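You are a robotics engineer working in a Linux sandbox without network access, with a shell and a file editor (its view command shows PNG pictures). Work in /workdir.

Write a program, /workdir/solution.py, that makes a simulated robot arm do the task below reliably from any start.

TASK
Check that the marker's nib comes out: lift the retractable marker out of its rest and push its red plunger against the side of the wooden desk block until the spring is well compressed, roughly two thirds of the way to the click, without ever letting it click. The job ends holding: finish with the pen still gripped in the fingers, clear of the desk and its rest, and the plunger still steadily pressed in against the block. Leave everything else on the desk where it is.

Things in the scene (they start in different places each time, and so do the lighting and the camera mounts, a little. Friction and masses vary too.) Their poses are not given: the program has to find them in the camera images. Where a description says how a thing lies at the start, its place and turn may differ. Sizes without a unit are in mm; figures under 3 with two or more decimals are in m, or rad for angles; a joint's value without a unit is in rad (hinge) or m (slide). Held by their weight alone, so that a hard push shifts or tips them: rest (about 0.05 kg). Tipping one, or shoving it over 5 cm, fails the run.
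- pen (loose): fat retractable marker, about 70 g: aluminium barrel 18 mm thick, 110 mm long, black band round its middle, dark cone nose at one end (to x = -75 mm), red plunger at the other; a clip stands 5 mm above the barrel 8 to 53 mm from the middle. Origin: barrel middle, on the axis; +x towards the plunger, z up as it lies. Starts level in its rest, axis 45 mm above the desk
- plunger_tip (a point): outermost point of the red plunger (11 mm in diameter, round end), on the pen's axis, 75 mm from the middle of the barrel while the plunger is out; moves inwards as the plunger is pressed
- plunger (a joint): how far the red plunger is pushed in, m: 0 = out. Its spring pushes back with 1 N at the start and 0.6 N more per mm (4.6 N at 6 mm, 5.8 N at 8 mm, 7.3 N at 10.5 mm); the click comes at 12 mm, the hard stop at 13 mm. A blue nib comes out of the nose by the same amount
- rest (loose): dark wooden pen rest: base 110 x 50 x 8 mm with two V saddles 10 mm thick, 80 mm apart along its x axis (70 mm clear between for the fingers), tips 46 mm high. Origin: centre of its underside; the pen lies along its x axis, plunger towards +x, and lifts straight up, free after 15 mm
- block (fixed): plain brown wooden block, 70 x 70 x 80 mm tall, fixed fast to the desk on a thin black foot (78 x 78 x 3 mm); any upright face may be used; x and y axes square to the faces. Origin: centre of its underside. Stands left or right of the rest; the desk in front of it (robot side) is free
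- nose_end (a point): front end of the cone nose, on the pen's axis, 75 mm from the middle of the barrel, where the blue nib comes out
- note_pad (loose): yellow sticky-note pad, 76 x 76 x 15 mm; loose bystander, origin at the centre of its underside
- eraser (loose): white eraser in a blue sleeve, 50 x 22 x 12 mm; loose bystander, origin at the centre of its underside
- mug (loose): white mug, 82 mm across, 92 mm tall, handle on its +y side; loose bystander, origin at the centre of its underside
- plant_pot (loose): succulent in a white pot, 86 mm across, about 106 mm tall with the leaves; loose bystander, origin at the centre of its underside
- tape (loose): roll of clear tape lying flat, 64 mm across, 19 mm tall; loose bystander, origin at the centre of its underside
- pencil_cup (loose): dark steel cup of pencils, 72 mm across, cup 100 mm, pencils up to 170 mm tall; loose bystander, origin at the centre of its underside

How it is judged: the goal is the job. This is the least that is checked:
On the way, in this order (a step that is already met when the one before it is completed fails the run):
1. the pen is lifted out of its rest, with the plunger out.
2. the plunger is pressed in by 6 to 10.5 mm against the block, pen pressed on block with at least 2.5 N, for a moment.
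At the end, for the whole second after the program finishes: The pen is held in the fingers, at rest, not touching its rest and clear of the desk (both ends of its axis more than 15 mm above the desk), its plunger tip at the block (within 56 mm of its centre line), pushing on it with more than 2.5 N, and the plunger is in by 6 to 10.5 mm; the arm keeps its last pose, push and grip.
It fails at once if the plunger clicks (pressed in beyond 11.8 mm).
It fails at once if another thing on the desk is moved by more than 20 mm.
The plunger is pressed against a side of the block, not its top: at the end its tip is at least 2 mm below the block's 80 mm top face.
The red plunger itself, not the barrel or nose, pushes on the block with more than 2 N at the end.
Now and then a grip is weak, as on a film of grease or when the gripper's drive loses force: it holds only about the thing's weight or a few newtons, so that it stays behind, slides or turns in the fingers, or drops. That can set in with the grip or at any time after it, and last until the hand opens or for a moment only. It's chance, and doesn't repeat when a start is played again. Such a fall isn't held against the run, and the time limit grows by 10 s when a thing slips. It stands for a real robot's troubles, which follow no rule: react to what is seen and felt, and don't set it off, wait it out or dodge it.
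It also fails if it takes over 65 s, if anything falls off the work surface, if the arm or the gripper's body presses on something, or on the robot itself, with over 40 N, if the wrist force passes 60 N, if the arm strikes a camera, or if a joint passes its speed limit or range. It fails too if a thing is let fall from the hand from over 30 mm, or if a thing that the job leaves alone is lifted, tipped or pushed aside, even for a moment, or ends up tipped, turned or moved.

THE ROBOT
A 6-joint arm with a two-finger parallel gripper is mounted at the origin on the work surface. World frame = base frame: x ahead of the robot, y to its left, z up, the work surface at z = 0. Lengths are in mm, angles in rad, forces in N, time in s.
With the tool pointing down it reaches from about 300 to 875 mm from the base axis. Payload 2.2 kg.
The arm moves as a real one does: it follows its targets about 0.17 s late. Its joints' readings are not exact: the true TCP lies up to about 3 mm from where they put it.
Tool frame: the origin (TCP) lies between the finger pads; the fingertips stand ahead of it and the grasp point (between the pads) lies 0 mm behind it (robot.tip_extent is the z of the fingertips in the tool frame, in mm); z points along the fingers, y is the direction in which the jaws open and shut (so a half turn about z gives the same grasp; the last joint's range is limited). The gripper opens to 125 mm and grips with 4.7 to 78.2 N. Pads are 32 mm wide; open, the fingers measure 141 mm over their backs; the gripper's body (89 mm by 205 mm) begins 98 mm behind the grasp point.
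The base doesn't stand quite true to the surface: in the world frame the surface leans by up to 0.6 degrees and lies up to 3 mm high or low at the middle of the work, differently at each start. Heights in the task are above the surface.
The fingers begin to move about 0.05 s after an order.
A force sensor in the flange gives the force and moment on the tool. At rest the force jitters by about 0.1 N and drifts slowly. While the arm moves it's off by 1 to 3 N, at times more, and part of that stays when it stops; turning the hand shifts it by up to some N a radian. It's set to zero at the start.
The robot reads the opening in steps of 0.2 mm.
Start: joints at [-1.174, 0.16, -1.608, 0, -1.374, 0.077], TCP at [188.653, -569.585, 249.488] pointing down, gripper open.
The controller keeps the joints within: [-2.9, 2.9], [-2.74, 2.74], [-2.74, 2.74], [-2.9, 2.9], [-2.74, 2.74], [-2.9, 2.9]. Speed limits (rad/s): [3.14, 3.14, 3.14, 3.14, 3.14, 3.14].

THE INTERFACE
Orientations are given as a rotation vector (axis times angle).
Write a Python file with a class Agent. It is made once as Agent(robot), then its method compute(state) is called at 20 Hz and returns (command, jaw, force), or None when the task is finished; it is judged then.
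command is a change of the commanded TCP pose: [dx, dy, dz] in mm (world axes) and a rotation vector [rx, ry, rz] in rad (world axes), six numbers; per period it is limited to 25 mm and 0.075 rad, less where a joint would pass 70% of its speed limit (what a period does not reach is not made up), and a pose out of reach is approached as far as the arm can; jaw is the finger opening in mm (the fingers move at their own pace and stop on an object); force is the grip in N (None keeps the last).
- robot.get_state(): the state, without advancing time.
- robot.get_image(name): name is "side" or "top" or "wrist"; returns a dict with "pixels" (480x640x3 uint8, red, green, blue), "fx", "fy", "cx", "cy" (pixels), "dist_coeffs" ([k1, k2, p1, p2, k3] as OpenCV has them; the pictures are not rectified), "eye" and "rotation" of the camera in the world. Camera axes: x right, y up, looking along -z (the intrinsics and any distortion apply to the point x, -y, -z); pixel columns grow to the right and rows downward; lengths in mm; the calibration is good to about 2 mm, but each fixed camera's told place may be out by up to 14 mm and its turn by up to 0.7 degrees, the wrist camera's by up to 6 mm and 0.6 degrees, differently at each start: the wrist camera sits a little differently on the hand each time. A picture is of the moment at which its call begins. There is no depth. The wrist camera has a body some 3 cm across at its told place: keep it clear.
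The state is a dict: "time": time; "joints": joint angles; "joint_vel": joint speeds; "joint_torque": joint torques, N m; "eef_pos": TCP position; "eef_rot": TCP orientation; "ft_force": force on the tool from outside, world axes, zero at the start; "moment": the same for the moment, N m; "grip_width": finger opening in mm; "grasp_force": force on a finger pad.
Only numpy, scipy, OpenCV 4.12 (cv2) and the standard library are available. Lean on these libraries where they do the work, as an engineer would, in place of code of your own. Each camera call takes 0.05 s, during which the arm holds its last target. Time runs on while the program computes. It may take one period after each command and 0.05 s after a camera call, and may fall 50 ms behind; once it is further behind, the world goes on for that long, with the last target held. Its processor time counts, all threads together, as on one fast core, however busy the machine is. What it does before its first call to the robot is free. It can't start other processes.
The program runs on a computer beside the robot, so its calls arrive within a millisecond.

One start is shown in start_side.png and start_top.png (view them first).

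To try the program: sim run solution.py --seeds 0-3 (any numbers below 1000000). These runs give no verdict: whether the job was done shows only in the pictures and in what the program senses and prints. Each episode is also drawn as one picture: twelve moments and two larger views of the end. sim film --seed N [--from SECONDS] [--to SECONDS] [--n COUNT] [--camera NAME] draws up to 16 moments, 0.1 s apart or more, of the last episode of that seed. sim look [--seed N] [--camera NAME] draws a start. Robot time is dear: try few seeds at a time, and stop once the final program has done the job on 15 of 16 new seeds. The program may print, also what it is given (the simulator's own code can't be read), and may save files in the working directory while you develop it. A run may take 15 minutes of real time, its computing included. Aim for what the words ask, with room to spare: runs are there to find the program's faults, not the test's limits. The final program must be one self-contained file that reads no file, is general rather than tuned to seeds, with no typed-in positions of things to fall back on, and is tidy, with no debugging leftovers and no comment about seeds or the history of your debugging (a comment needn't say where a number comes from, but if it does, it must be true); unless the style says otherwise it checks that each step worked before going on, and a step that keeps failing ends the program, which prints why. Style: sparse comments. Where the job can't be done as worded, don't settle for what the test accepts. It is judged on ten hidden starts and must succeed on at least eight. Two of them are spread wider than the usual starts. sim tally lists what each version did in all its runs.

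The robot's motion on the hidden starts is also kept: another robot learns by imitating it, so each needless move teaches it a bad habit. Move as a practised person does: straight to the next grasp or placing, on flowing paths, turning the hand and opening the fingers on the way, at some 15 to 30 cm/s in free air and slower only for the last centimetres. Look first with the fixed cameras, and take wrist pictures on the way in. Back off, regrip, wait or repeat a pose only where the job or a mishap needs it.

```bash
cd /workdir; ls -la; sim --help; nproc; python3 -V
```

View /workdir/start_side.png

View /workdir/start_top.png

```text
total 776
drwxr-xr-x  3 agent agent   4096 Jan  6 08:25 .
drwxr-xr-x 23 root  root    4096 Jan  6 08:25 ..
drwxr-xr-x  2 agent agent   4096 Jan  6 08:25 pics
-rw-r--r--  1 agent agent 407538 Jan  1  1970 start_side.png
-rw-r--r--  1 agent agent 368730 Jan  1  1970 start_top.png
usage: sim [-h] {run,look,film,tally} ...

positional arguments:
  {run,look,film,tally}

options:
  -h, --help            show this help message and exit
4
Python 3.13.15
```

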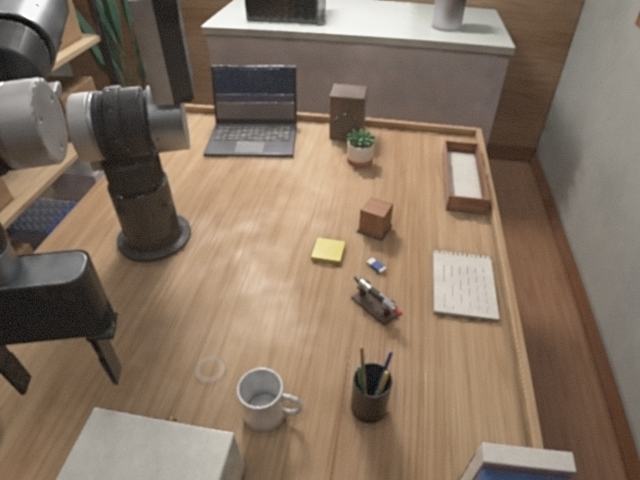

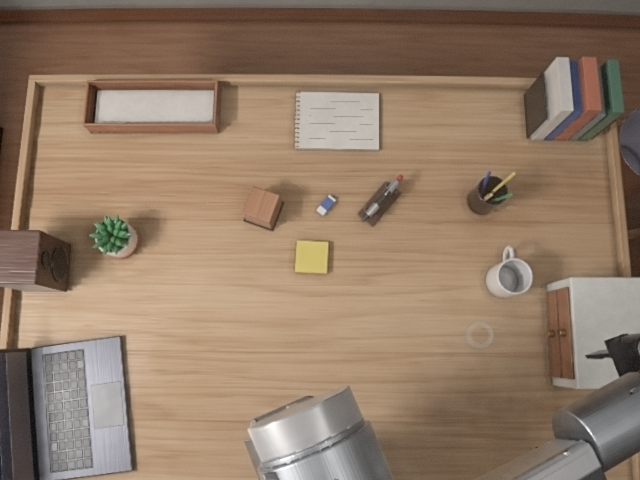

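```bash
cd /workdir; for c in run look film tally; do sim $c --help; done; sim look --seed 1; ls pics
```

```text
usage: sim run [-h] [--seeds SEEDS] [--film] program

positional arguments:
  program

options:
  -h, --help     show this help message and exit
  --seeds SEEDS
  --film
usage: sim look [-h] [--seed SEED] [--camera CAMERA]

options:
  -h, --help       show this help message and exit
  --seed SEED
  --camera CAMERA
usage: sim film [-h] [--seed SEED] [--from START] [--to STOP] [--n N]
                [--camera CAMERA]

options:
  -h, --help       show this help message and exit
  --seed SEED
  --from START
  --to STOP
  --n N
  --camera CAMERA
usage: sim tally [-h] [program]

positional arguments:
  program

options:
  -h, --help  show this help message and exit
picture: /workdir/pics/look_1.png
look_1.png
```

View /workdir/pics/look_1.png

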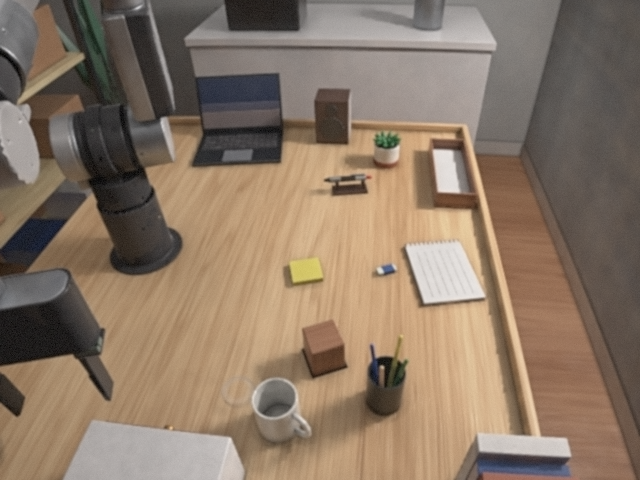

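```bash
cd /workdir; mkdir -p data; cat > cap.py <<'E'
import pickle, time, numpy as np
class Agent:
    def __init__(s, robot):
        s.r=robot
    def compute(s, st):
        d={n:s.r.get_image(n) for n in ("top","side","wrist")}
        d['state']=st
        pickle.dump(d,open('data/cap_%d.pkl'%time.time_ns(),'wb'))
        print(st, s.r.tip_extent, [a for a in dir(s.r) if a[0]!='_'])
        for n in ("top","side","wrist"): print(n,{k:v for k,v in d[n].items() if k!='pixels'})
        return None
E
time sim run cap.py --seeds 0-1; ls data pics
```

```text
seed 0: ran (1.45 s)
  peaks (forces smoothed over 0.04 s; joint_speed as a share of its limit): {'wrist_N': 0.12, 'joint_speed': 0.0}
  printed:
    {'time': 0.0, 'joints': array([-1.17422671,  0.1601281 , -1.61813388,  0.00242886, -1.37354456,
            0.07669302]), 'joint_vel': array([ 0.00056203,  0.00029906, -0.00116853, -0.00017454, -0.0010424 ,
           -0.00017741]), 'joint_torque': array([-1.09553074e-01, -4.35315507e+01,  3.02811673e+01, -1.83274756e+00,
           -8.13592298e-02,  7.15073061e-03]), 'eef_pos': array([ 187.58232798, -564.55570374,  243.83439314]), 'eef_rot': array([-2.54043955,  1.83560821,  0.01171113]), 'ft_force': array([0., 0., 0.]), 'moment': array([-8.89585333e-05, -1.25167498e-03,  7.57151215e-04]), 'grasp_force': 0.0, 'grip_width': 124.956} 11.0 ['IKError', 'get_image', 'get_state', 'tip_extent']
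    top {'fx': 589.9554249473796, 'fy': 589.9554249473796, 'cx': 318.6629582142376, 'cy': 234.2767450188775, 'dist_coeffs': array([-0.06484056,  0.        ,  0.        ,  0.        ,  0.        ]), 'eye': array([ 274.37995757,  -14.45912722, 1393.63042124]), 'rotation': array([ 0.15004695, -0.14401777, -1.57921246])}
    side {'fx': 451.41390692922477, 'fy': 451.41390692922477, 'cx': 333.5174034984001, 'cy': 242.31019115263487, 'dist_coeffs': array([-0.08139126,  0.        ,  0.        ,  0.        ,  0.        ]), 'eye': array([ 629.24507624, -866.34975739,  795.7177879 ]), 'rotation': array([0.86511293, 0.05333747, 0.12093876])}
    wrist {'fx': 394.806336408921, 'fy': 394.806336408921, 'cx': 321.68665631351905, 'cy': 229.94300443282444, 'dist_coeffs': array([-0.0763877,  0.       ,  0.       ,  0.       ,  0.       ]), 'eye': array([ 233.26643237, -628.95025563,  436.29359164]), 'rotation': array([-0.05101301,  0.34224361, -2.8026672 ])}
seed 1: ran (1.45 s)
  peaks (forces smoothed over 0.04 s; joint_speed as a share of its limit): {'wrist_N': 0.15, 'joint_speed': 0.0}
  printed:
    {'time': 0.0, 'joints': array([-1.17432689,  0.16011932, -1.60789029,  0.0023797 , -1.37376667,
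            0.07669845]), 'joint_vel': array([-1.02060053e-04,  1.12978317e-05,  4.93891018e-04, -2.95931995e-04,
           -9.67393930e-05,  6.22901444e-04]), 'joint_torque': array([ 3.05788032e-01, -4.36188919e+01,  3.40519818e+01, -1.78959261e+00,
            5.37866444e-02,  1.67456621e-02]), 'eef_pos': array([ 189.42260605, -569.15313041,  249.28484596]), 'eef_rot': array([-2.54465269e+00,  1.83881417e+00, -1.66508568e-03]), 'ft_force': array([0., 0., 0.]), 'moment': array([0.01450763, 0.00967119, 0.00546663]), 'grasp_force': 0.0, 'grip_width': 124.956} 11.0 ['IKError', 'get_image', 'get_state', 'tip_extent']
    top {'fx': 589.9554249473796, 'fy': 589.9554249473796, 'cx': 318.6629582142376, 'cy': 234.2767450188775, 'dist_coeffs': array([-0.06484056,  0.        ,  0.        ,  0.        ,  0.        ]), 'eye': array([ 258.39014066,    7.6612299 , 1407.73506725]), 'rotation': array([ 0.15302495, -0.14039047, -1.58630257])}
    side {'fx': 451.41390692922477, 'fy': 451.41390692922477, 'cx': 333.5174034984001, 'cy': 242.31019115263487, 'dist_coeffs': array([-0.08139126,  0.        ,  0.        ,  0.        ,  0.        ]), 'eye': array([ 635.63169613, -847.96422751,  812.62560931]), 'rotation': array([0.84131493, 0.07366738, 0.08147002])}
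    wrist {'fx': 394.806336408921, 'fy': 394.806336408921, 'cx': 321.68665631351905, 'cy': 229.94300443282444, 'dist_coeffs': array([-0.0763877,  0.       ,  0.       ,  0.       ,  0.       ]), 'eye': array([ 234.35890964, -631.77798816,  442.54262753]), 'rotation': array([-0.04771381,  0.32828953, -2.80420328])}
2 run
data:
cap_1799223987256065850.pkl
cap_1799223987769056314.pkl

pics:
look_1.png

real	0m2.542s
user	0m0.025s
sys	0m0.007s
```

```bash
cd /workdir; sim run cap.py --seeds 2-23 | grep -c ran; python3 -c "
import pickle,glob,cv2,numpy as np
fs=sorted(glob.glob('data/cap_*'))
D=[pickle.load(open(f,'rb')) for f in fs]
print(len(D), [np.round(d['top']['eye']) for d in D[:4]])
for k in range(2):
  ims=[d['top']['pixels'][60:400,40:600,::-1] for d in D[12*k:12*k+12]]
  cv2.imwrite('pics/m%d.png'%k,np.vstack([np.hstack(ims[i*3:i*3+3]) for i in range(4)]))
cv2.imwrite('pics/w.png',D[0]['wrist']['pixels'][...,::-1])
"
```

View /workdir/pics/m0.png

View /workdir/pics/m1.png

View /workdir/pics/w.png

```text
22
24 [array([ 258.,    8., 1408.]), array([ 274.,  -14., 1394.]), array([ 263.,   -0., 1414.]), array([ 263.,   10., 1419.])]
```

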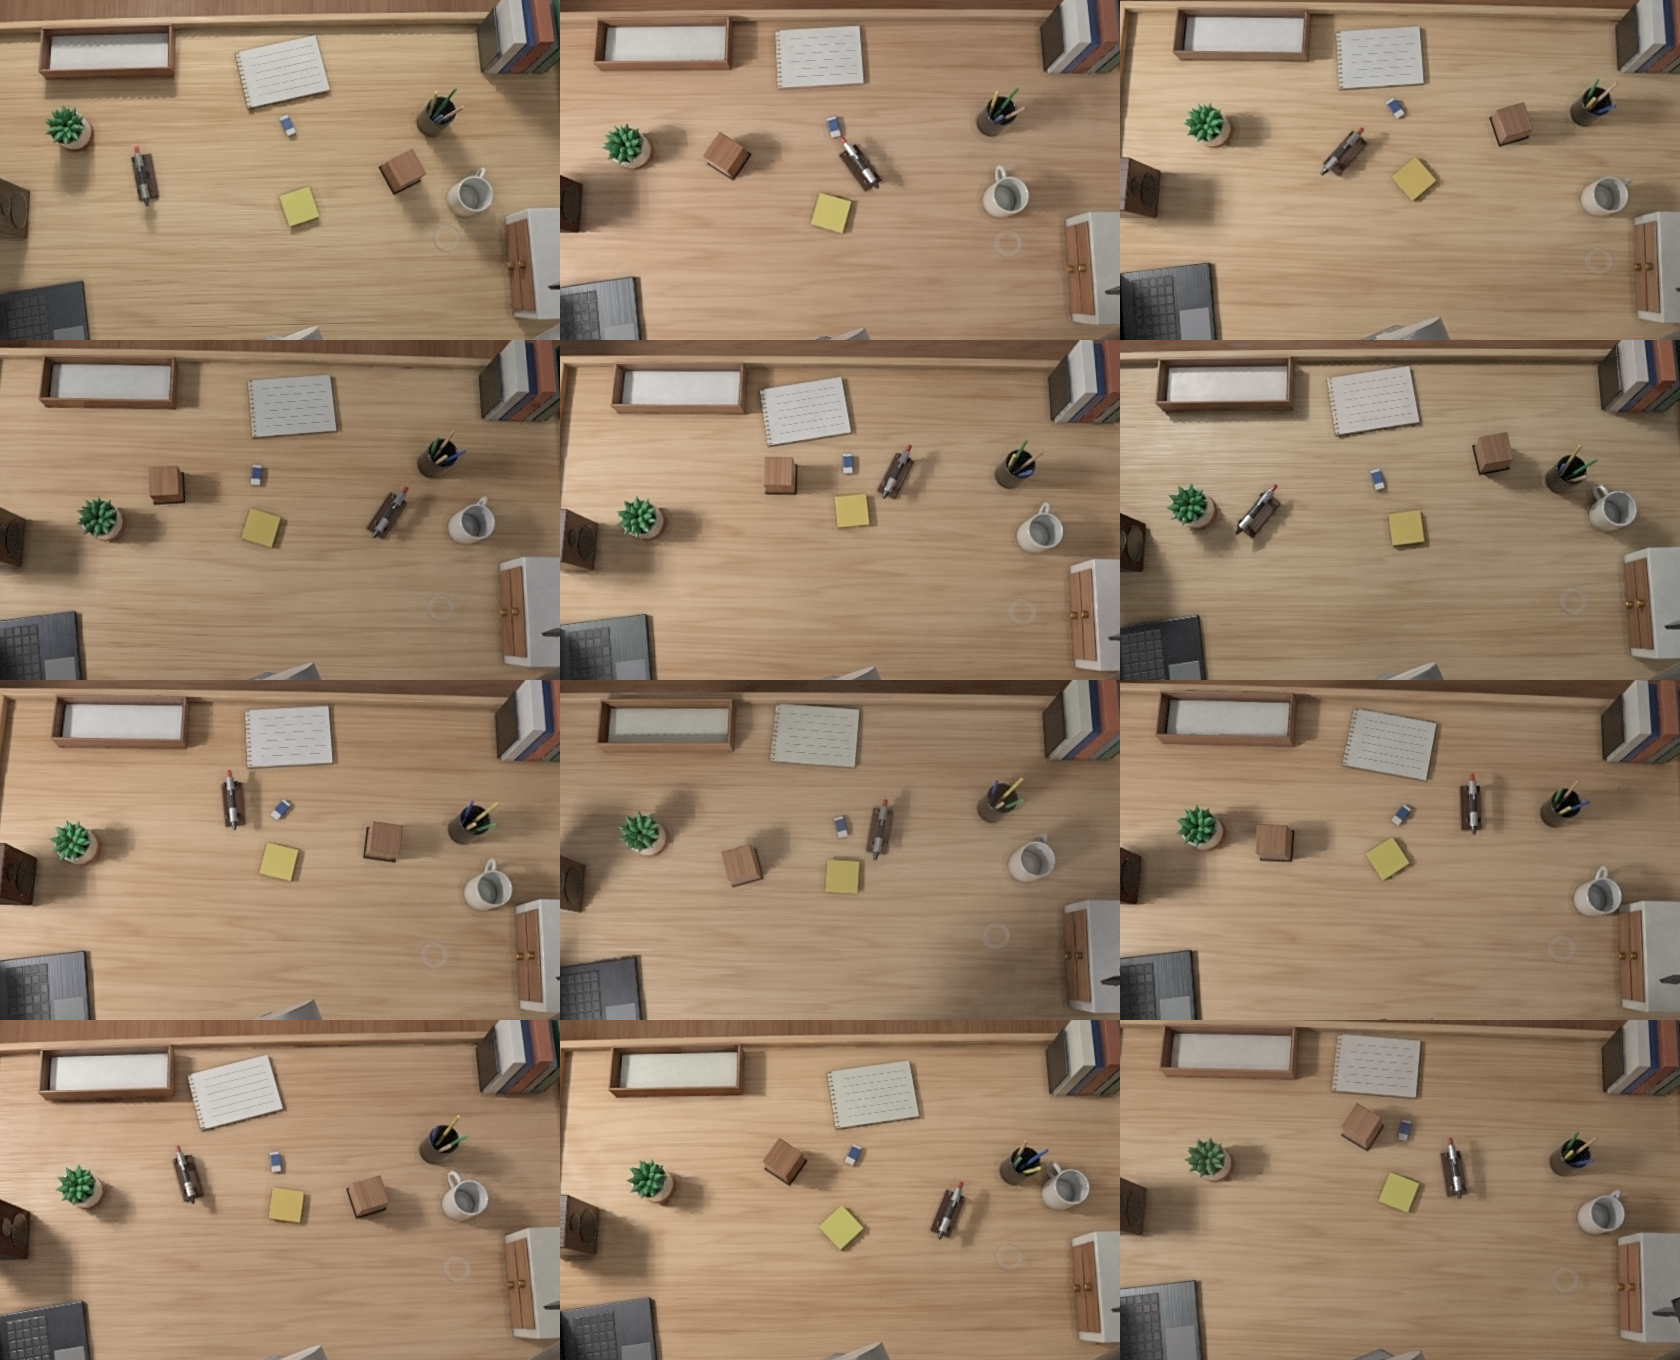

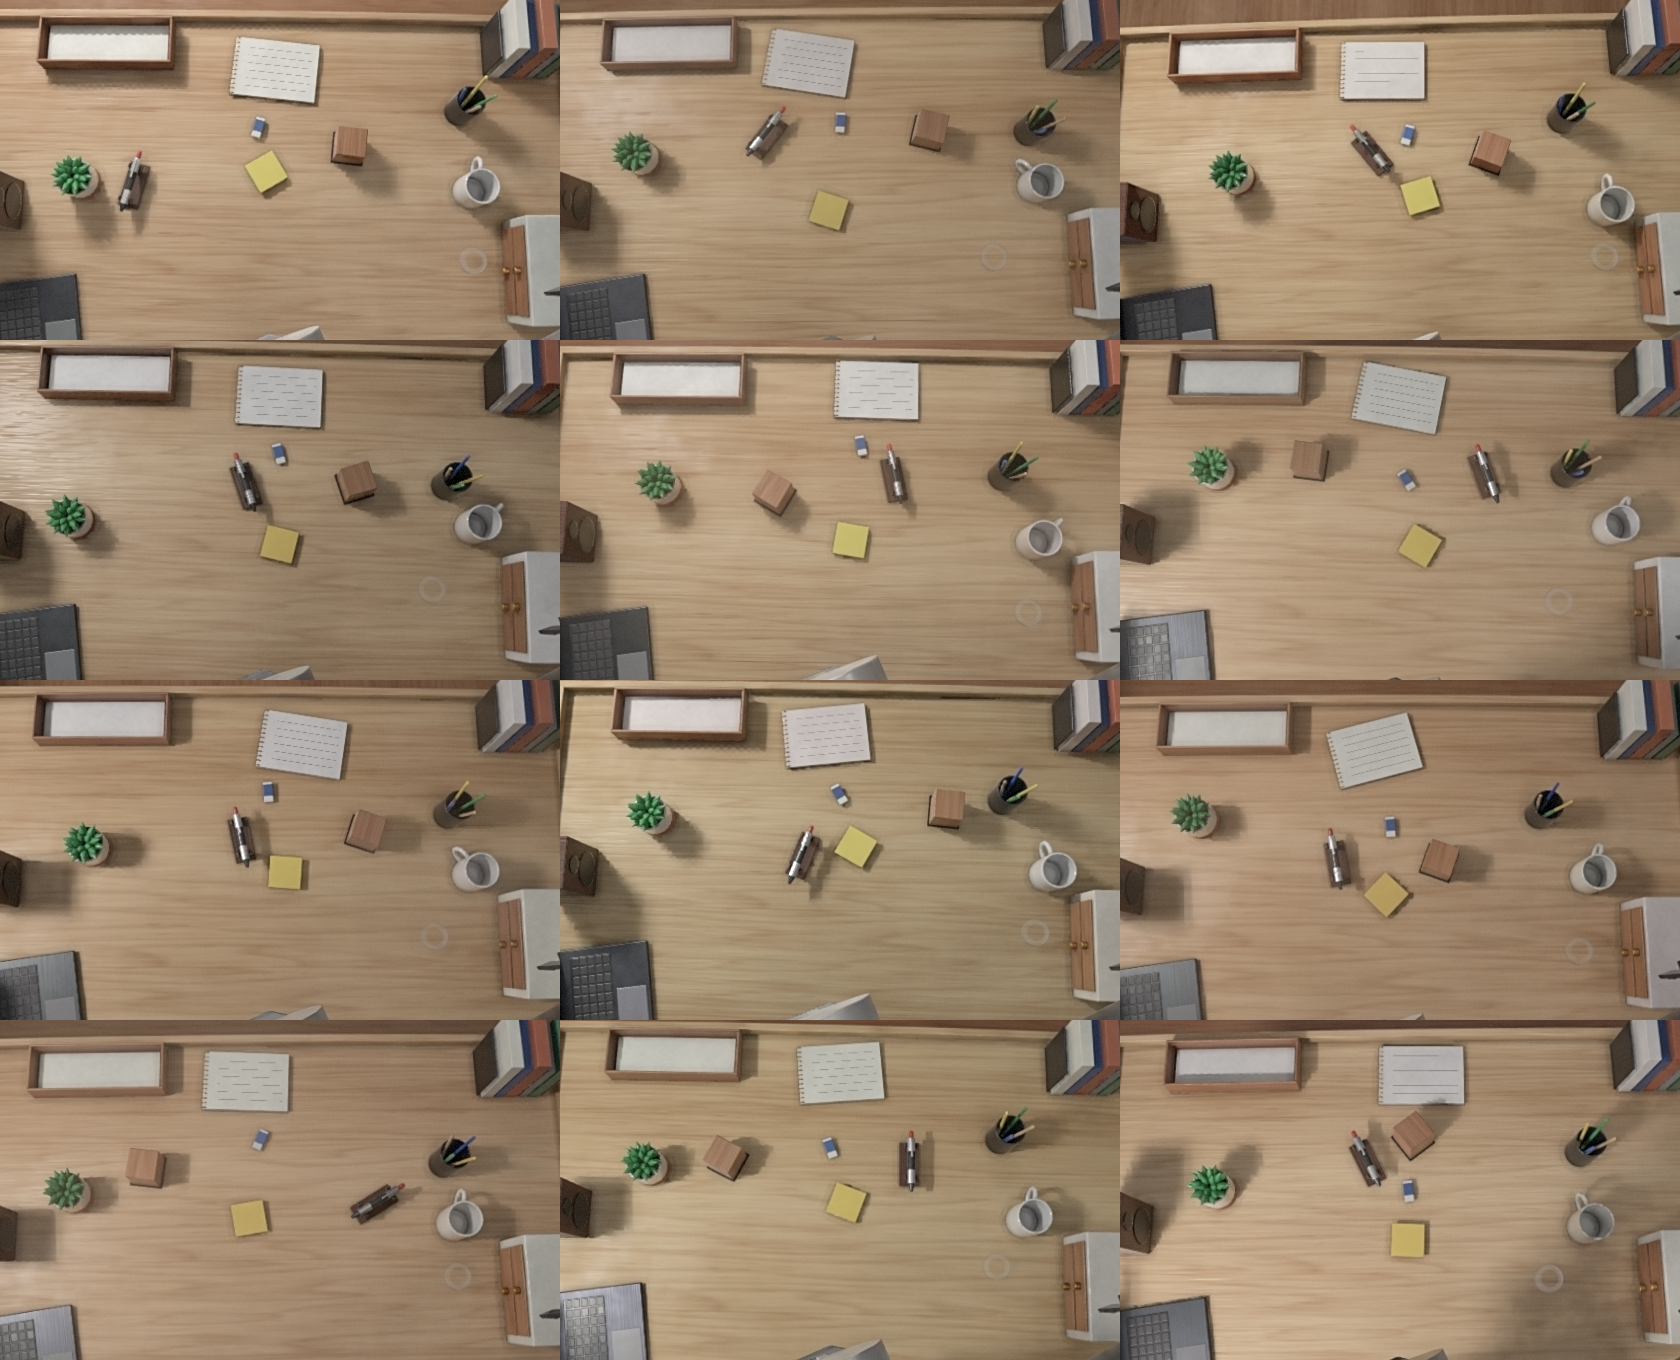

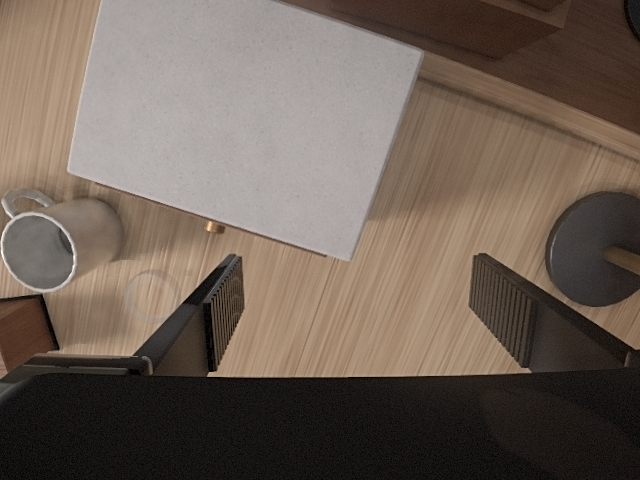

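```bash
cd /workdir; cat > u.py <<'E'
import pickle,glob,cv2,numpy as np
from scipy.spatial.transform import Rotation as R
np.set_printoptions(precision=2,suppress=True,linewidth=160)
D=[pickle.load(open(f,'rb')) for f in sorted(glob.glob('data/cap_*'))]
def proj(im,P):
    q=(np.asarray(P,float)-im['eye'])@R.from_rotvec(im['rotation']).as_matrix()
    x=q[...,0]/-q[...,2];y=q[...,1]/q[...,2];k=1+im['dist_coeffs'][0]*(x*x+y*y)
    return np.stack([im['fx']*x*k+im['cx'],im['fy']*y*k+im['cy']],-1)
def ortho(im,z,x0=350,x1=900,y0=-550,y1=550,s=1.0):
    X,Y=np.meshgrid(np.arange(x1,x0,-s),np.arange(y1,y0,-s),indexing='ij')
    uv=proj(im,np.stack([X,Y,X*0+z],-1)).astype('f4')
    return cv2.remap(im['pixels'],uv,None,cv2.INTER_CUBIC)
def grid(ims,n):
    ims=list(ims)
    while len(ims)%n: ims.append(ims[0]*0)
    return np.vstack([np.hstack(ims[i:i+n]) for i in range(0,len(ims),n)])
def save(n,im): cv2.imwrite('pics/'+n+'.png',im[...,::-1])
E
python3 -c "
from u import *
for d in D[:4]:
  s=d['state'];T=R.from_rotvec(s['eef_rot']);w=d['wrist']
  print(T.inv().apply(w['eye']-s['eef_pos']),(T.inv()*R.from_rotvec(w['rotation'])).as_matrix().round(3).tolist())
save('a',grid([ortho(D[i][c],45,400,850,-450,450) for i in (1,7,15) for c in ('top','side')],2))
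save('b',grid([cv2.resize(D[i]['wrist']['pixels'][230:390,140:580],None,fx=2,fy=2,interpolation=cv2.INTER_CUBIC) for i in range(8)],2))
"
```

View /workdir/pics/a.png

View /workdir/pics/b.png

```text
[  73.5   -23.45 -193.23] [[0.0, 0.973, 0.23], [1.0, -0.001, 0.001], [0.001, 0.23, -0.973]]
[  73.48  -23.46 -193.19] [[0.0, 0.973, 0.23], [1.0, -0.001, 0.001], [0.001, 0.23, -0.973]]
[  73.5   -23.44 -193.23] [[0.0, 0.973, 0.23], [1.0, -0.001, 0.001], [0.001, 0.23, -0.973]]
[  73.49  -23.44 -193.23] [[0.0, 0.973, 0.23], [1.0, -0.001, 0.001], [0.001, 0.23, -0.973]]
```

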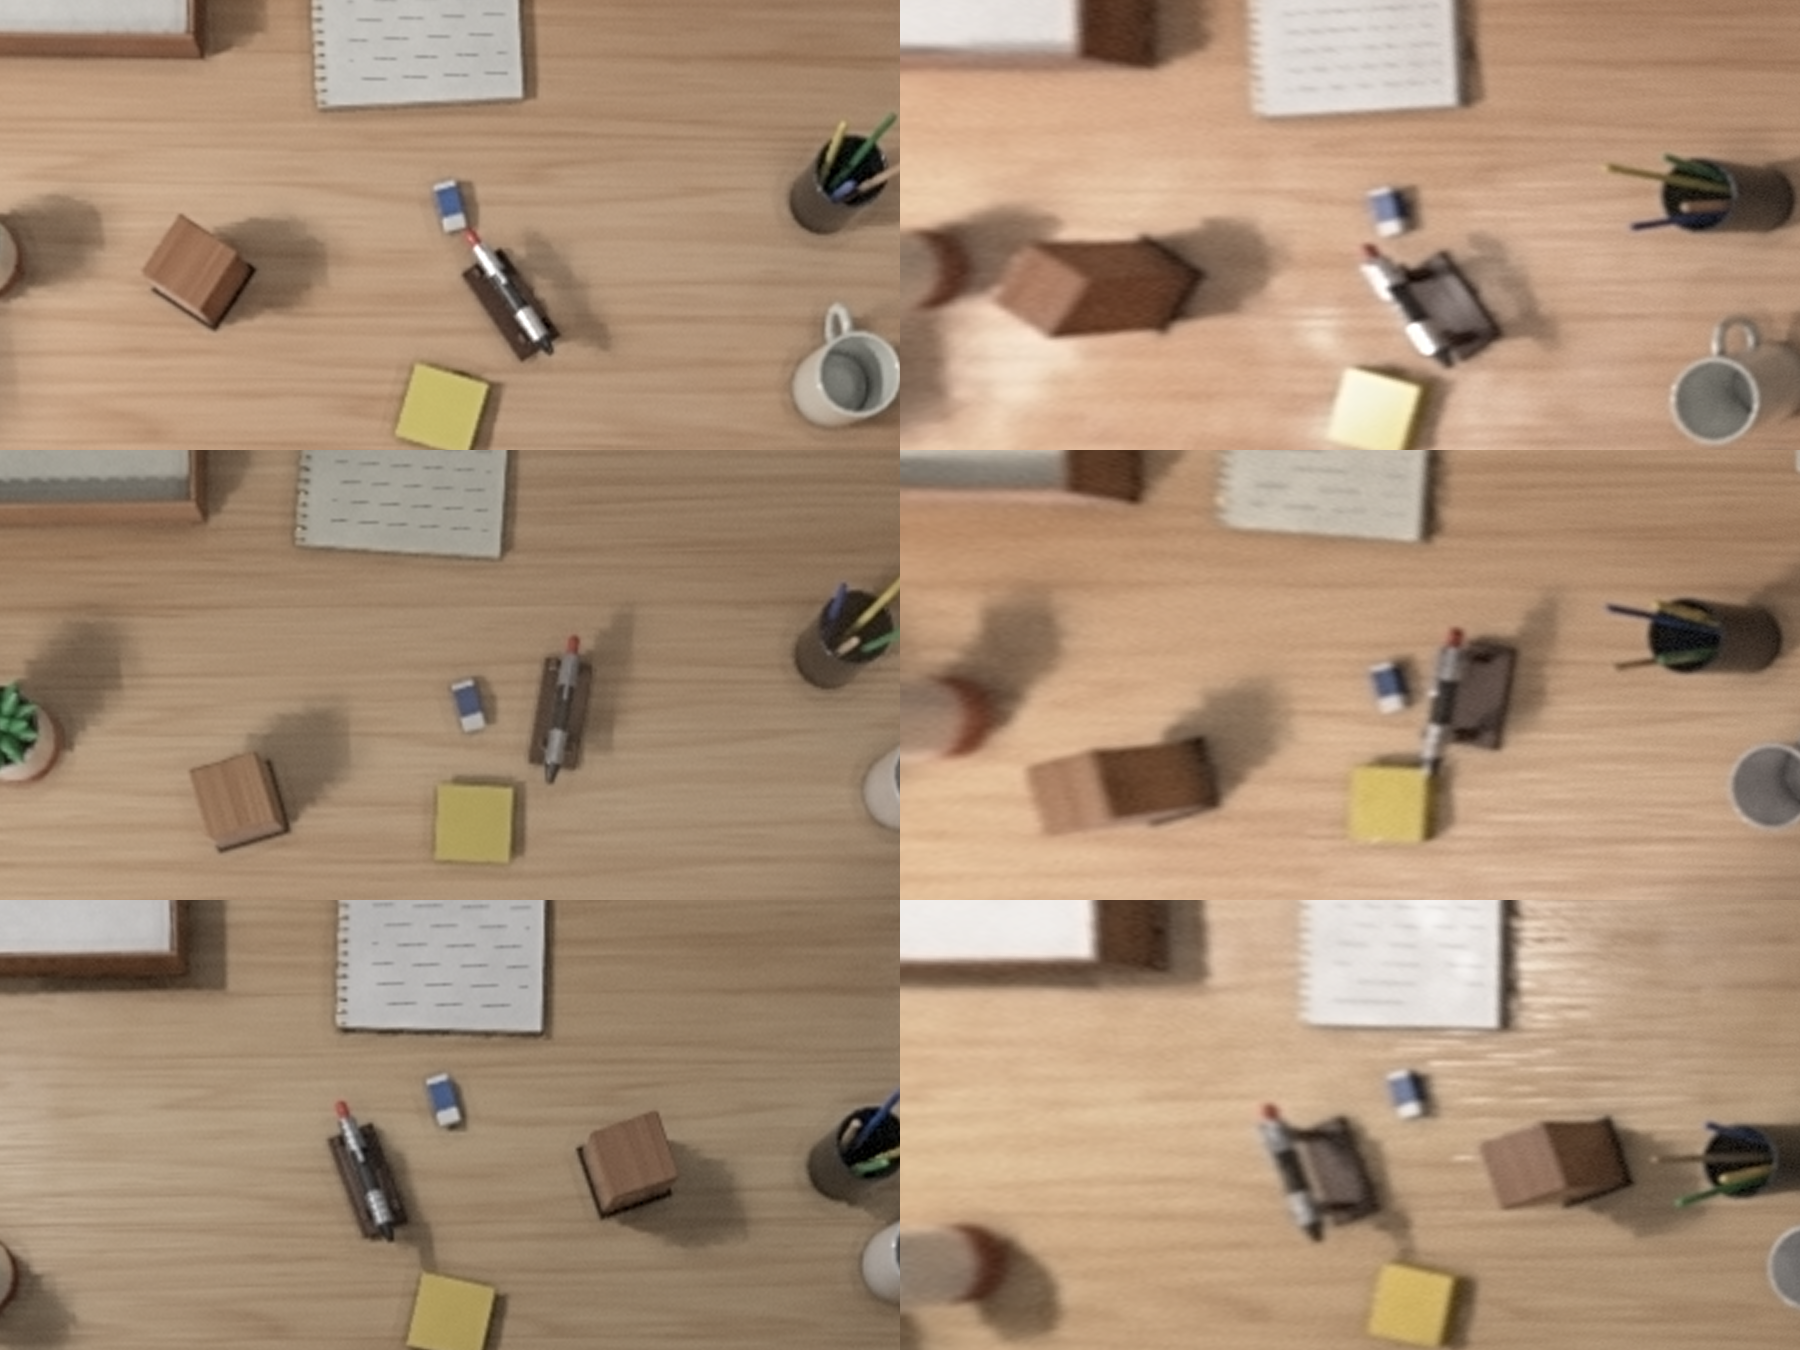

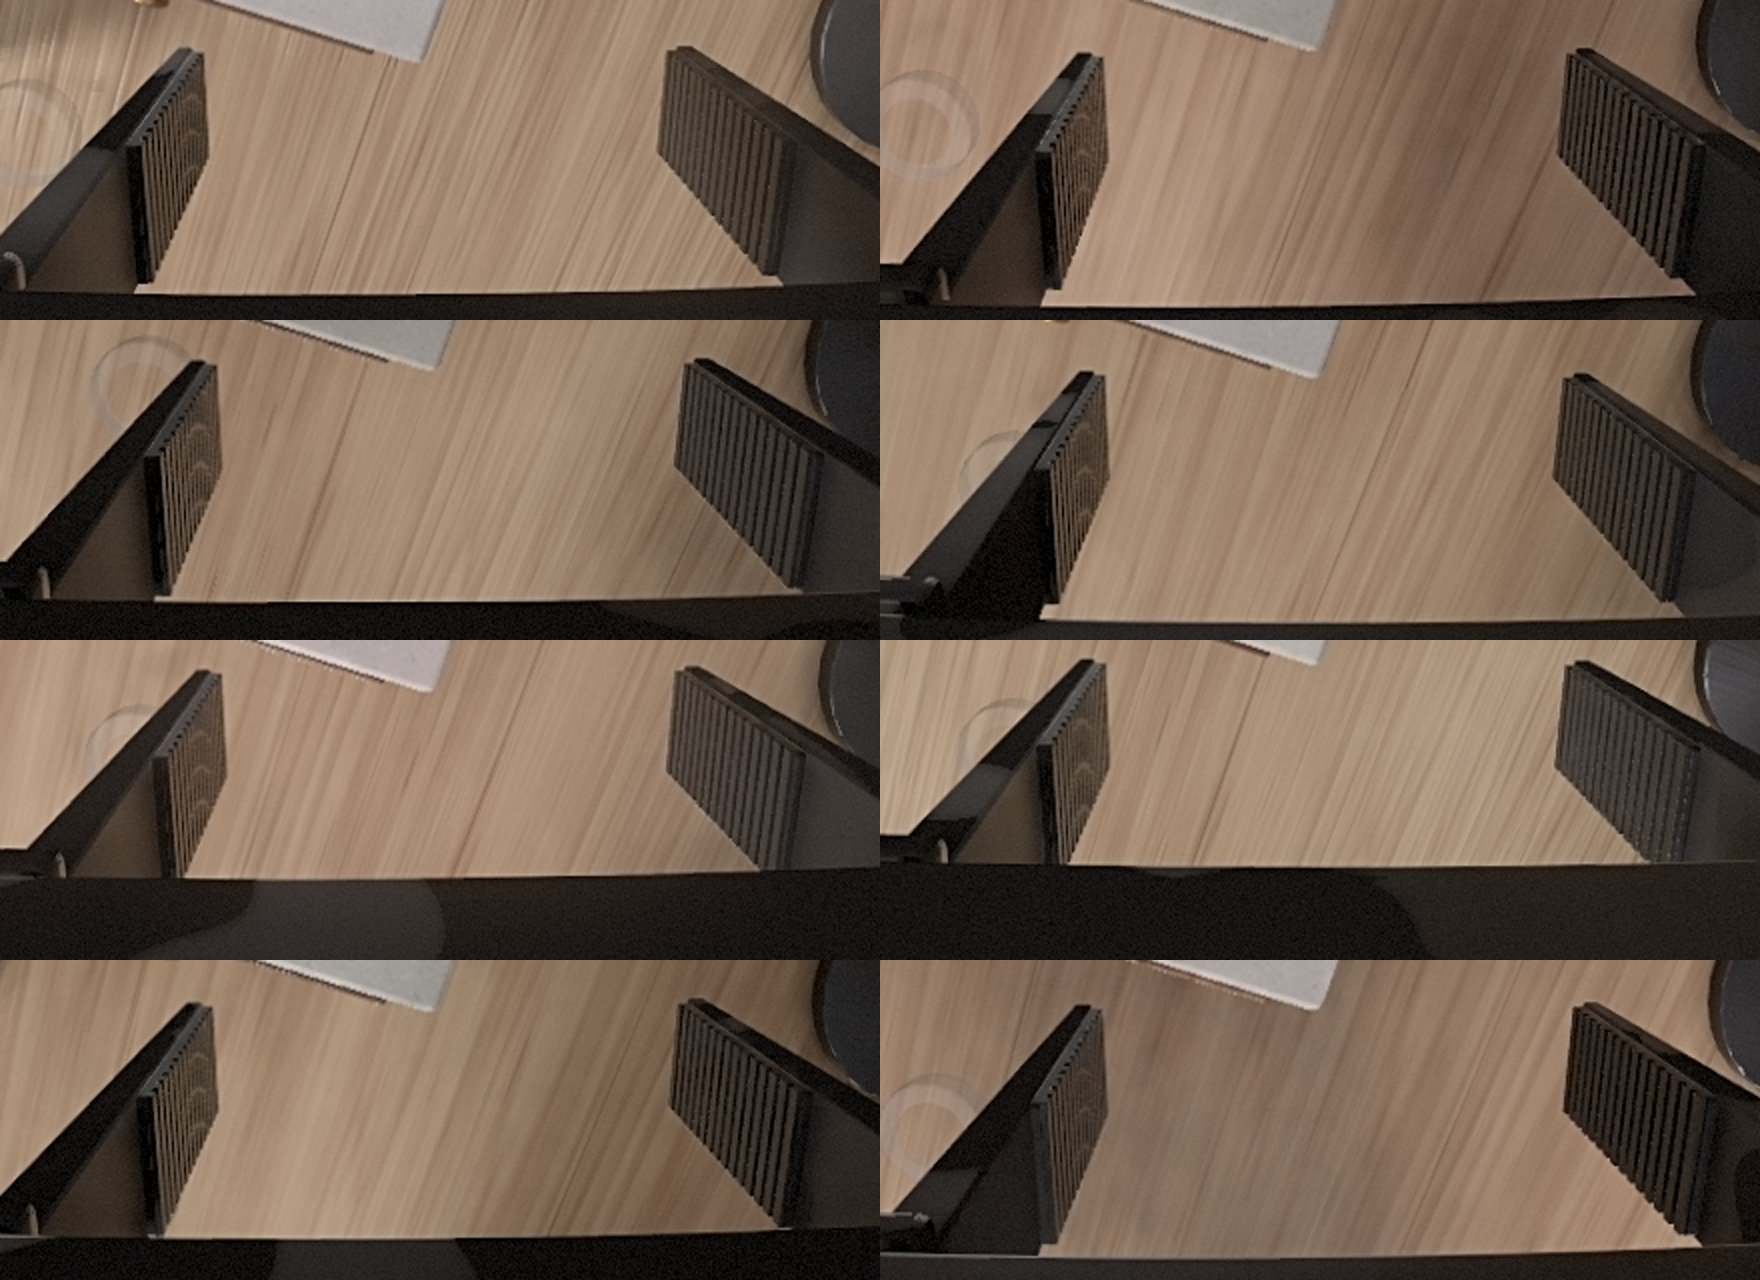

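```bash
cd /workdir; cat > c1.py <<'E'
from u import *
def tool(d):
  s=d['state'];T=R.from_rotvec(s['eef_rot']);w=dict(d['wrist'])
  w['eye']=T.inv().apply(w['eye']-s['eef_pos']);w['rotation']=(T.inv()*R.from_rotvec(w['rotation'])).as_rotvec();return w
out=[]
for i in (0,2):
  w=tool(D[i]);S=4
  im=cv2.resize(w['pixels'],None,fx=S,fy=S,interpolation=cv2.INTER_CUBIC)
  for sg in(-1,1):
    P=[(16,sg*62.5,11),(-16,sg*62.5,11),(-16,sg*62.5,-35),(16,sg*62.5,-35)]
    cv2.polylines(im,[np.int32((proj(w,P)+.5)*S)],True,(0,255,0))
  cv2.polylines(im,[np.int32((proj(w,[(44.5,y,-98) for y in range(-100,100,10)])+.5)*S)],False,(0,255,0))
  out.append(im[230*S:400*S,130*S:590*S])
save('a',np.vstack(out))
E
python3 c1.py
```

View /workdir/pics/a.png

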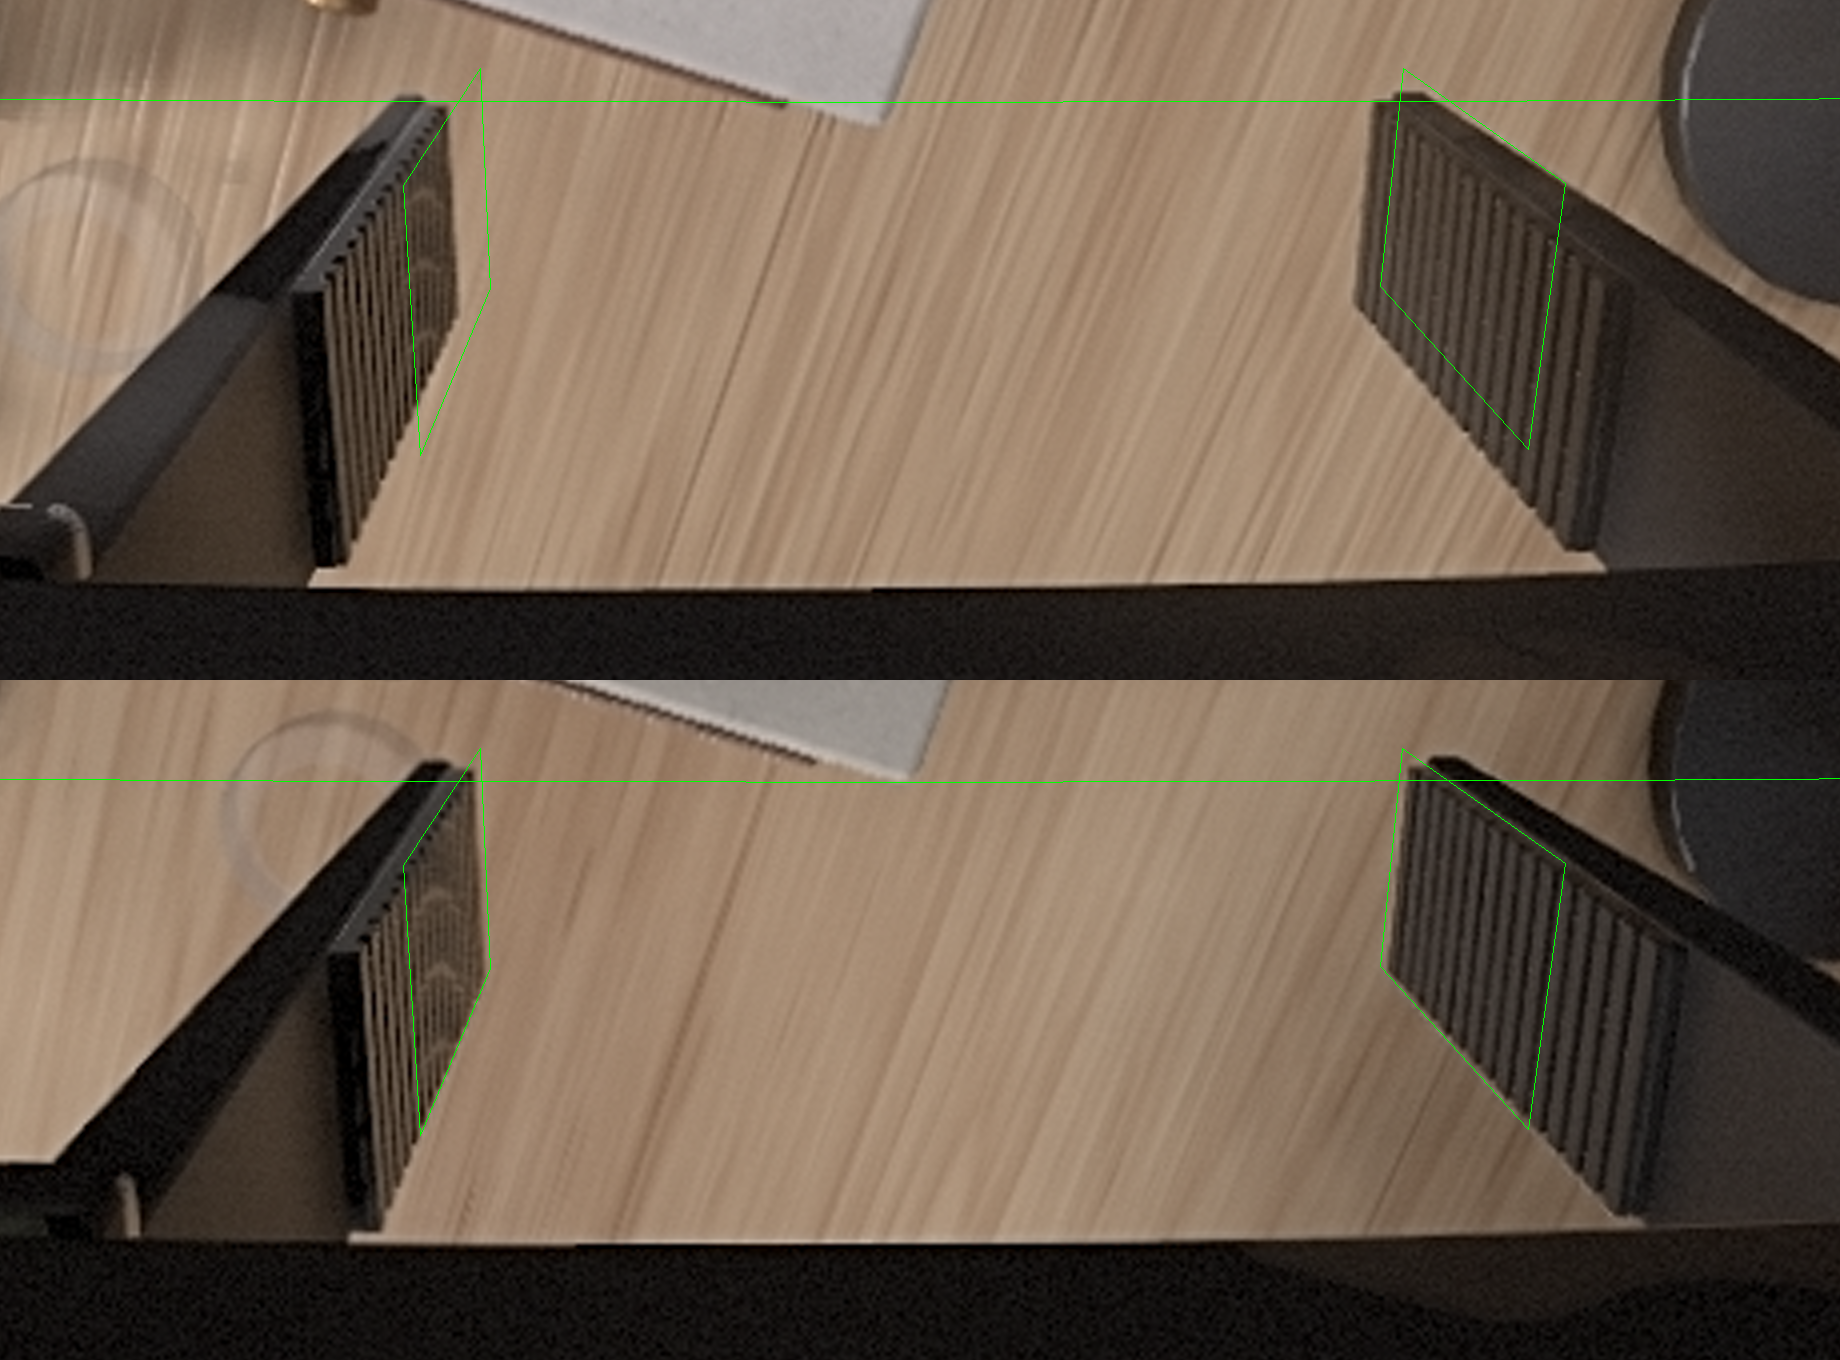

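```bash
cd /workdir; cat > c2.py <<'E'
from u import *
from scipy.optimize import least_squares
from scipy.ndimage import map_coordinates, gaussian_filter1d
def tool(d):
  s=d['state'];T=R.from_rotvec(s['eef_rot']);w=dict(d['wrist'])
  w['eye']=T.inv().apply(w['eye']-s['eef_pos']);w['rotation']=(T.inv()*R.from_rotvec(w['rotation'])).as_rotvec();return w
W=[tool(d) for d in D]
def cam(w,c):
  v=dict(w);v['eye']=w['eye']+c[:3];v['rotation']=(R.from_rotvec(c[3:]/100)*R.from_rotvec(w['rotation'])).as_rotvec();return v
def model(m):
  zt,a,yo,yo2,zb,yi=m;L=[]
  for s in(-1,1):
    for p,q,n in [((11,s*yi,zt),(-12,s*yi,zt),8),((-a,s*yi,4),(-a,s*yi,-45),10),((16,s*yo,6),(16,s*yo2,-45),10),((16,s*66.5,11),(16,s*68,11),3)]:
      L.append((p,q,n))
  L.append(((44.5,-18,zb),(44.5,8,zb),12))
  P=np.vstack([np.linspace(p,q,n) for p,q,n in L]);T=np.vstack([np.tile(np.subtract(q,p)/np.linalg.norm(np.subtract(q,p)),(n,1)) for p,q,n in L])
  k=np.concatenate([[i]*l[2] for i,l in enumerate(L)])
  return P,T,k
m=np.array([10.5,15.5,70,70,-146,62.5]);C=np.zeros((len(W),6))
G=[cv2.GaussianBlur(w['pixels'][...,0].astype('f4'),(0,0),.7) for w in W]
P,T,k=model(m);print(proj(W[0],P)[k==8])
inside={0:(-1,0),1:(-1,0),2:(1,0),3:(0,1),4:(1,0),5:(1,0),6:(-1,0),7:(0,1),8:(0,1)}
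for it,rng in enumerate((16,10,5,3,3)):
  obs=[]
  for i,w in enumerate(W):
    P,T,k=model(m);c=cam(w,C[i]);uv=proj(c,P);t=proj(c,P+T)-uv;t/=np.linalg.norm(t,axis=1)[:,None];n=t[:,::-1]*[1,-1]
    n*=-np.sign((n*np.array([inside[j] for j in k])).sum(1))[:,None]
    s=np.arange(-rng-1,rng+1.01,.25);q=uv[:,None]+n[:,None]*s[None,:,None]
    v=map_coordinates(G[i],[q[...,1],q[...,0]],order=1);g=gaussian_filter1d(v,3,order=1,axis=1)
    obs.append((uv+n*s[g.argmax(1)][:,None],n))
  def res(x):
    P,_,_=model(x[:6]);r=[]
    for i,w in enumerate(W):
      c=x[6+6*i:12+6*i];r+=[((proj(cam(w,c),P)-obs[i][0])*obs[i][1]).sum(1)/.5,c/[3,3,3,.5,.5,.5]]
    return np.concatenate(r+[[(x[5]-62.5)*2]])
  o=least_squares(res,np.r_[m,C.ravel()],loss='soft_l1',max_nfev=15);m=o.x[:6];C=o.x[6:].reshape(-1,6)
  print(m,np.median(abs(o.fun))*.5)
print(C,C.mean(0),C.std(0))
r=o.fun[:-1].reshape(len(W),-1)[:,:-6]*.5
for j in range(9):print(j,np.median(r[:,k==j],0),r[:,k==j].std())
E
python3 c2.py
```

```text
[[362.62 358.95]
 [380.14 358.85]
 [397.61 358.71]
 [415.01 358.54]
 [432.32 358.32]
 [449.53 358.06]
 [466.62 357.76]
 [483.58 357.42]
 [500.39 357.05]
 [517.03 356.63]
 [533.48 356.17]
 [549.73 355.67]]
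[  10.16   14.67   69.97   72.1  -145.65   62.68] 0.32716912772478945
[   9.51   14.58   69.91   72.13 -145.73   62.46] 0.24355820447726556
[   8.61   14.13   69.75   72.17 -144.87   62.12] 0.1792174929851118
[   8.63   14.13   69.71   72.18 -144.72   62.11] 0.22577741769486237
[   8.6    14.12   69.72   72.19 -144.74   62.11] 0.2333348811872768
[[ 3.02  3.63  0.62 -0.47  0.24  0.29]
 [-0.   -2.55 -0.77 -0.84  2.42  0.46]
 [ 1.01 -0.34  2.69 -0.46 -0.11  0.34]
 [ 2.32 -0.85 -2.72  0.22  1.64 -0.48]
 [ 1.81  0.04 -3.08 -0.4  -1.17  0.78]
 [-0.09 -1.62 -0.66 -0.15 -1.79 -0.19]
 [ 1.19  2.68  1.67  0.17  0.14  0.88]
 [ 0.97 -1.88  3.97 -0.4   0.31  0.38]
 [ 2.23  2.22  1.45  0.31  0.15 -0.47]
 [ 2.1  -2.34  1.55 -0.01 -0.65  0.05]
 [ 1.53 -0.8  -4.68  0.67  2.25 -0.11]
 [ 4.56  3.06 -2.68 -0.68 -0.17  0.29]
 [-0.05 -0.26  3.99 -0.61 -0.38 -0.11]
 [ 1.78 -2.72  2.88  0.26 -0.5  -0.17]
 [ 0.45  0.63  0.68 -0.03  2.2  -0.37]
 [-1.17 -2.35 -2.07 -0.57  2.55 -0.24]
 [ 0.02  4.92  3.49 -0.48  0.39 -0.02]
 [-1.18  0.91  4.69  0.15 -0.7  -0.49]
 [ 0.77 -0.86  2.43 -0.59  0.15  0.2 ]
 [-1.89 -1.61  0.24 -0.16  3.59 -0.68]
 [ 3.34  2.82  0.35 -0.09 -0.7  -0.49]
 [ 0.44  0.46  2.01  0.34 -0.64  0.19]
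 [-2.17 -0.77  1.69  0.08  2.95 -0.38]
 [ 3.93 -0.67 -1.41 -0.21 -0.63  0.5 ]] [ 1.04  0.07  0.68 -0.17  0.48  0.01] [1.7  2.09 2.46 0.38 1.42 0.42]
0 [-0.03 -0.02 -0.02  0.    0.05 -0.01 -0.01 -0.  ] 0.2741602077047485
1 [-0.   -0.03 -0.   -0.01 -0.25 -0.25  0.24  0.01 -0.23  0.2 ] 0.3773929173690286
2 [ 0.04 -0.    0.01 -0.   -0.   -0.   -0.01 -0.25 -0.14 -0.24] 0.3905103855084212
3 [-0.01 -0.01 -0.01] 0.19908706189572373
4 [ 0.   -0.   -0.01 -0.   -0.05 -0.    0.   -0.  ] 0.2672506003570117
5 [ 0.21 -0.01 -0.    0.24 -0.   -0.02  0.22 -0.01 -0.03  0.29] 0.43778999150078024
6 [ 0.   -0.01 -0.01 -0.   -0.    0.02  0.01 -0.01 -0.04 -0.02] 0.4734571943759463
7 [0.2  0.06 0.04] 0.39946448274873975
8 [ 0.01 -0.02 -0.01  0.01 -0.   -0.   -0.01  0.01  0.01 -0.02  0.13  0.12] 1.2247099117557114
```

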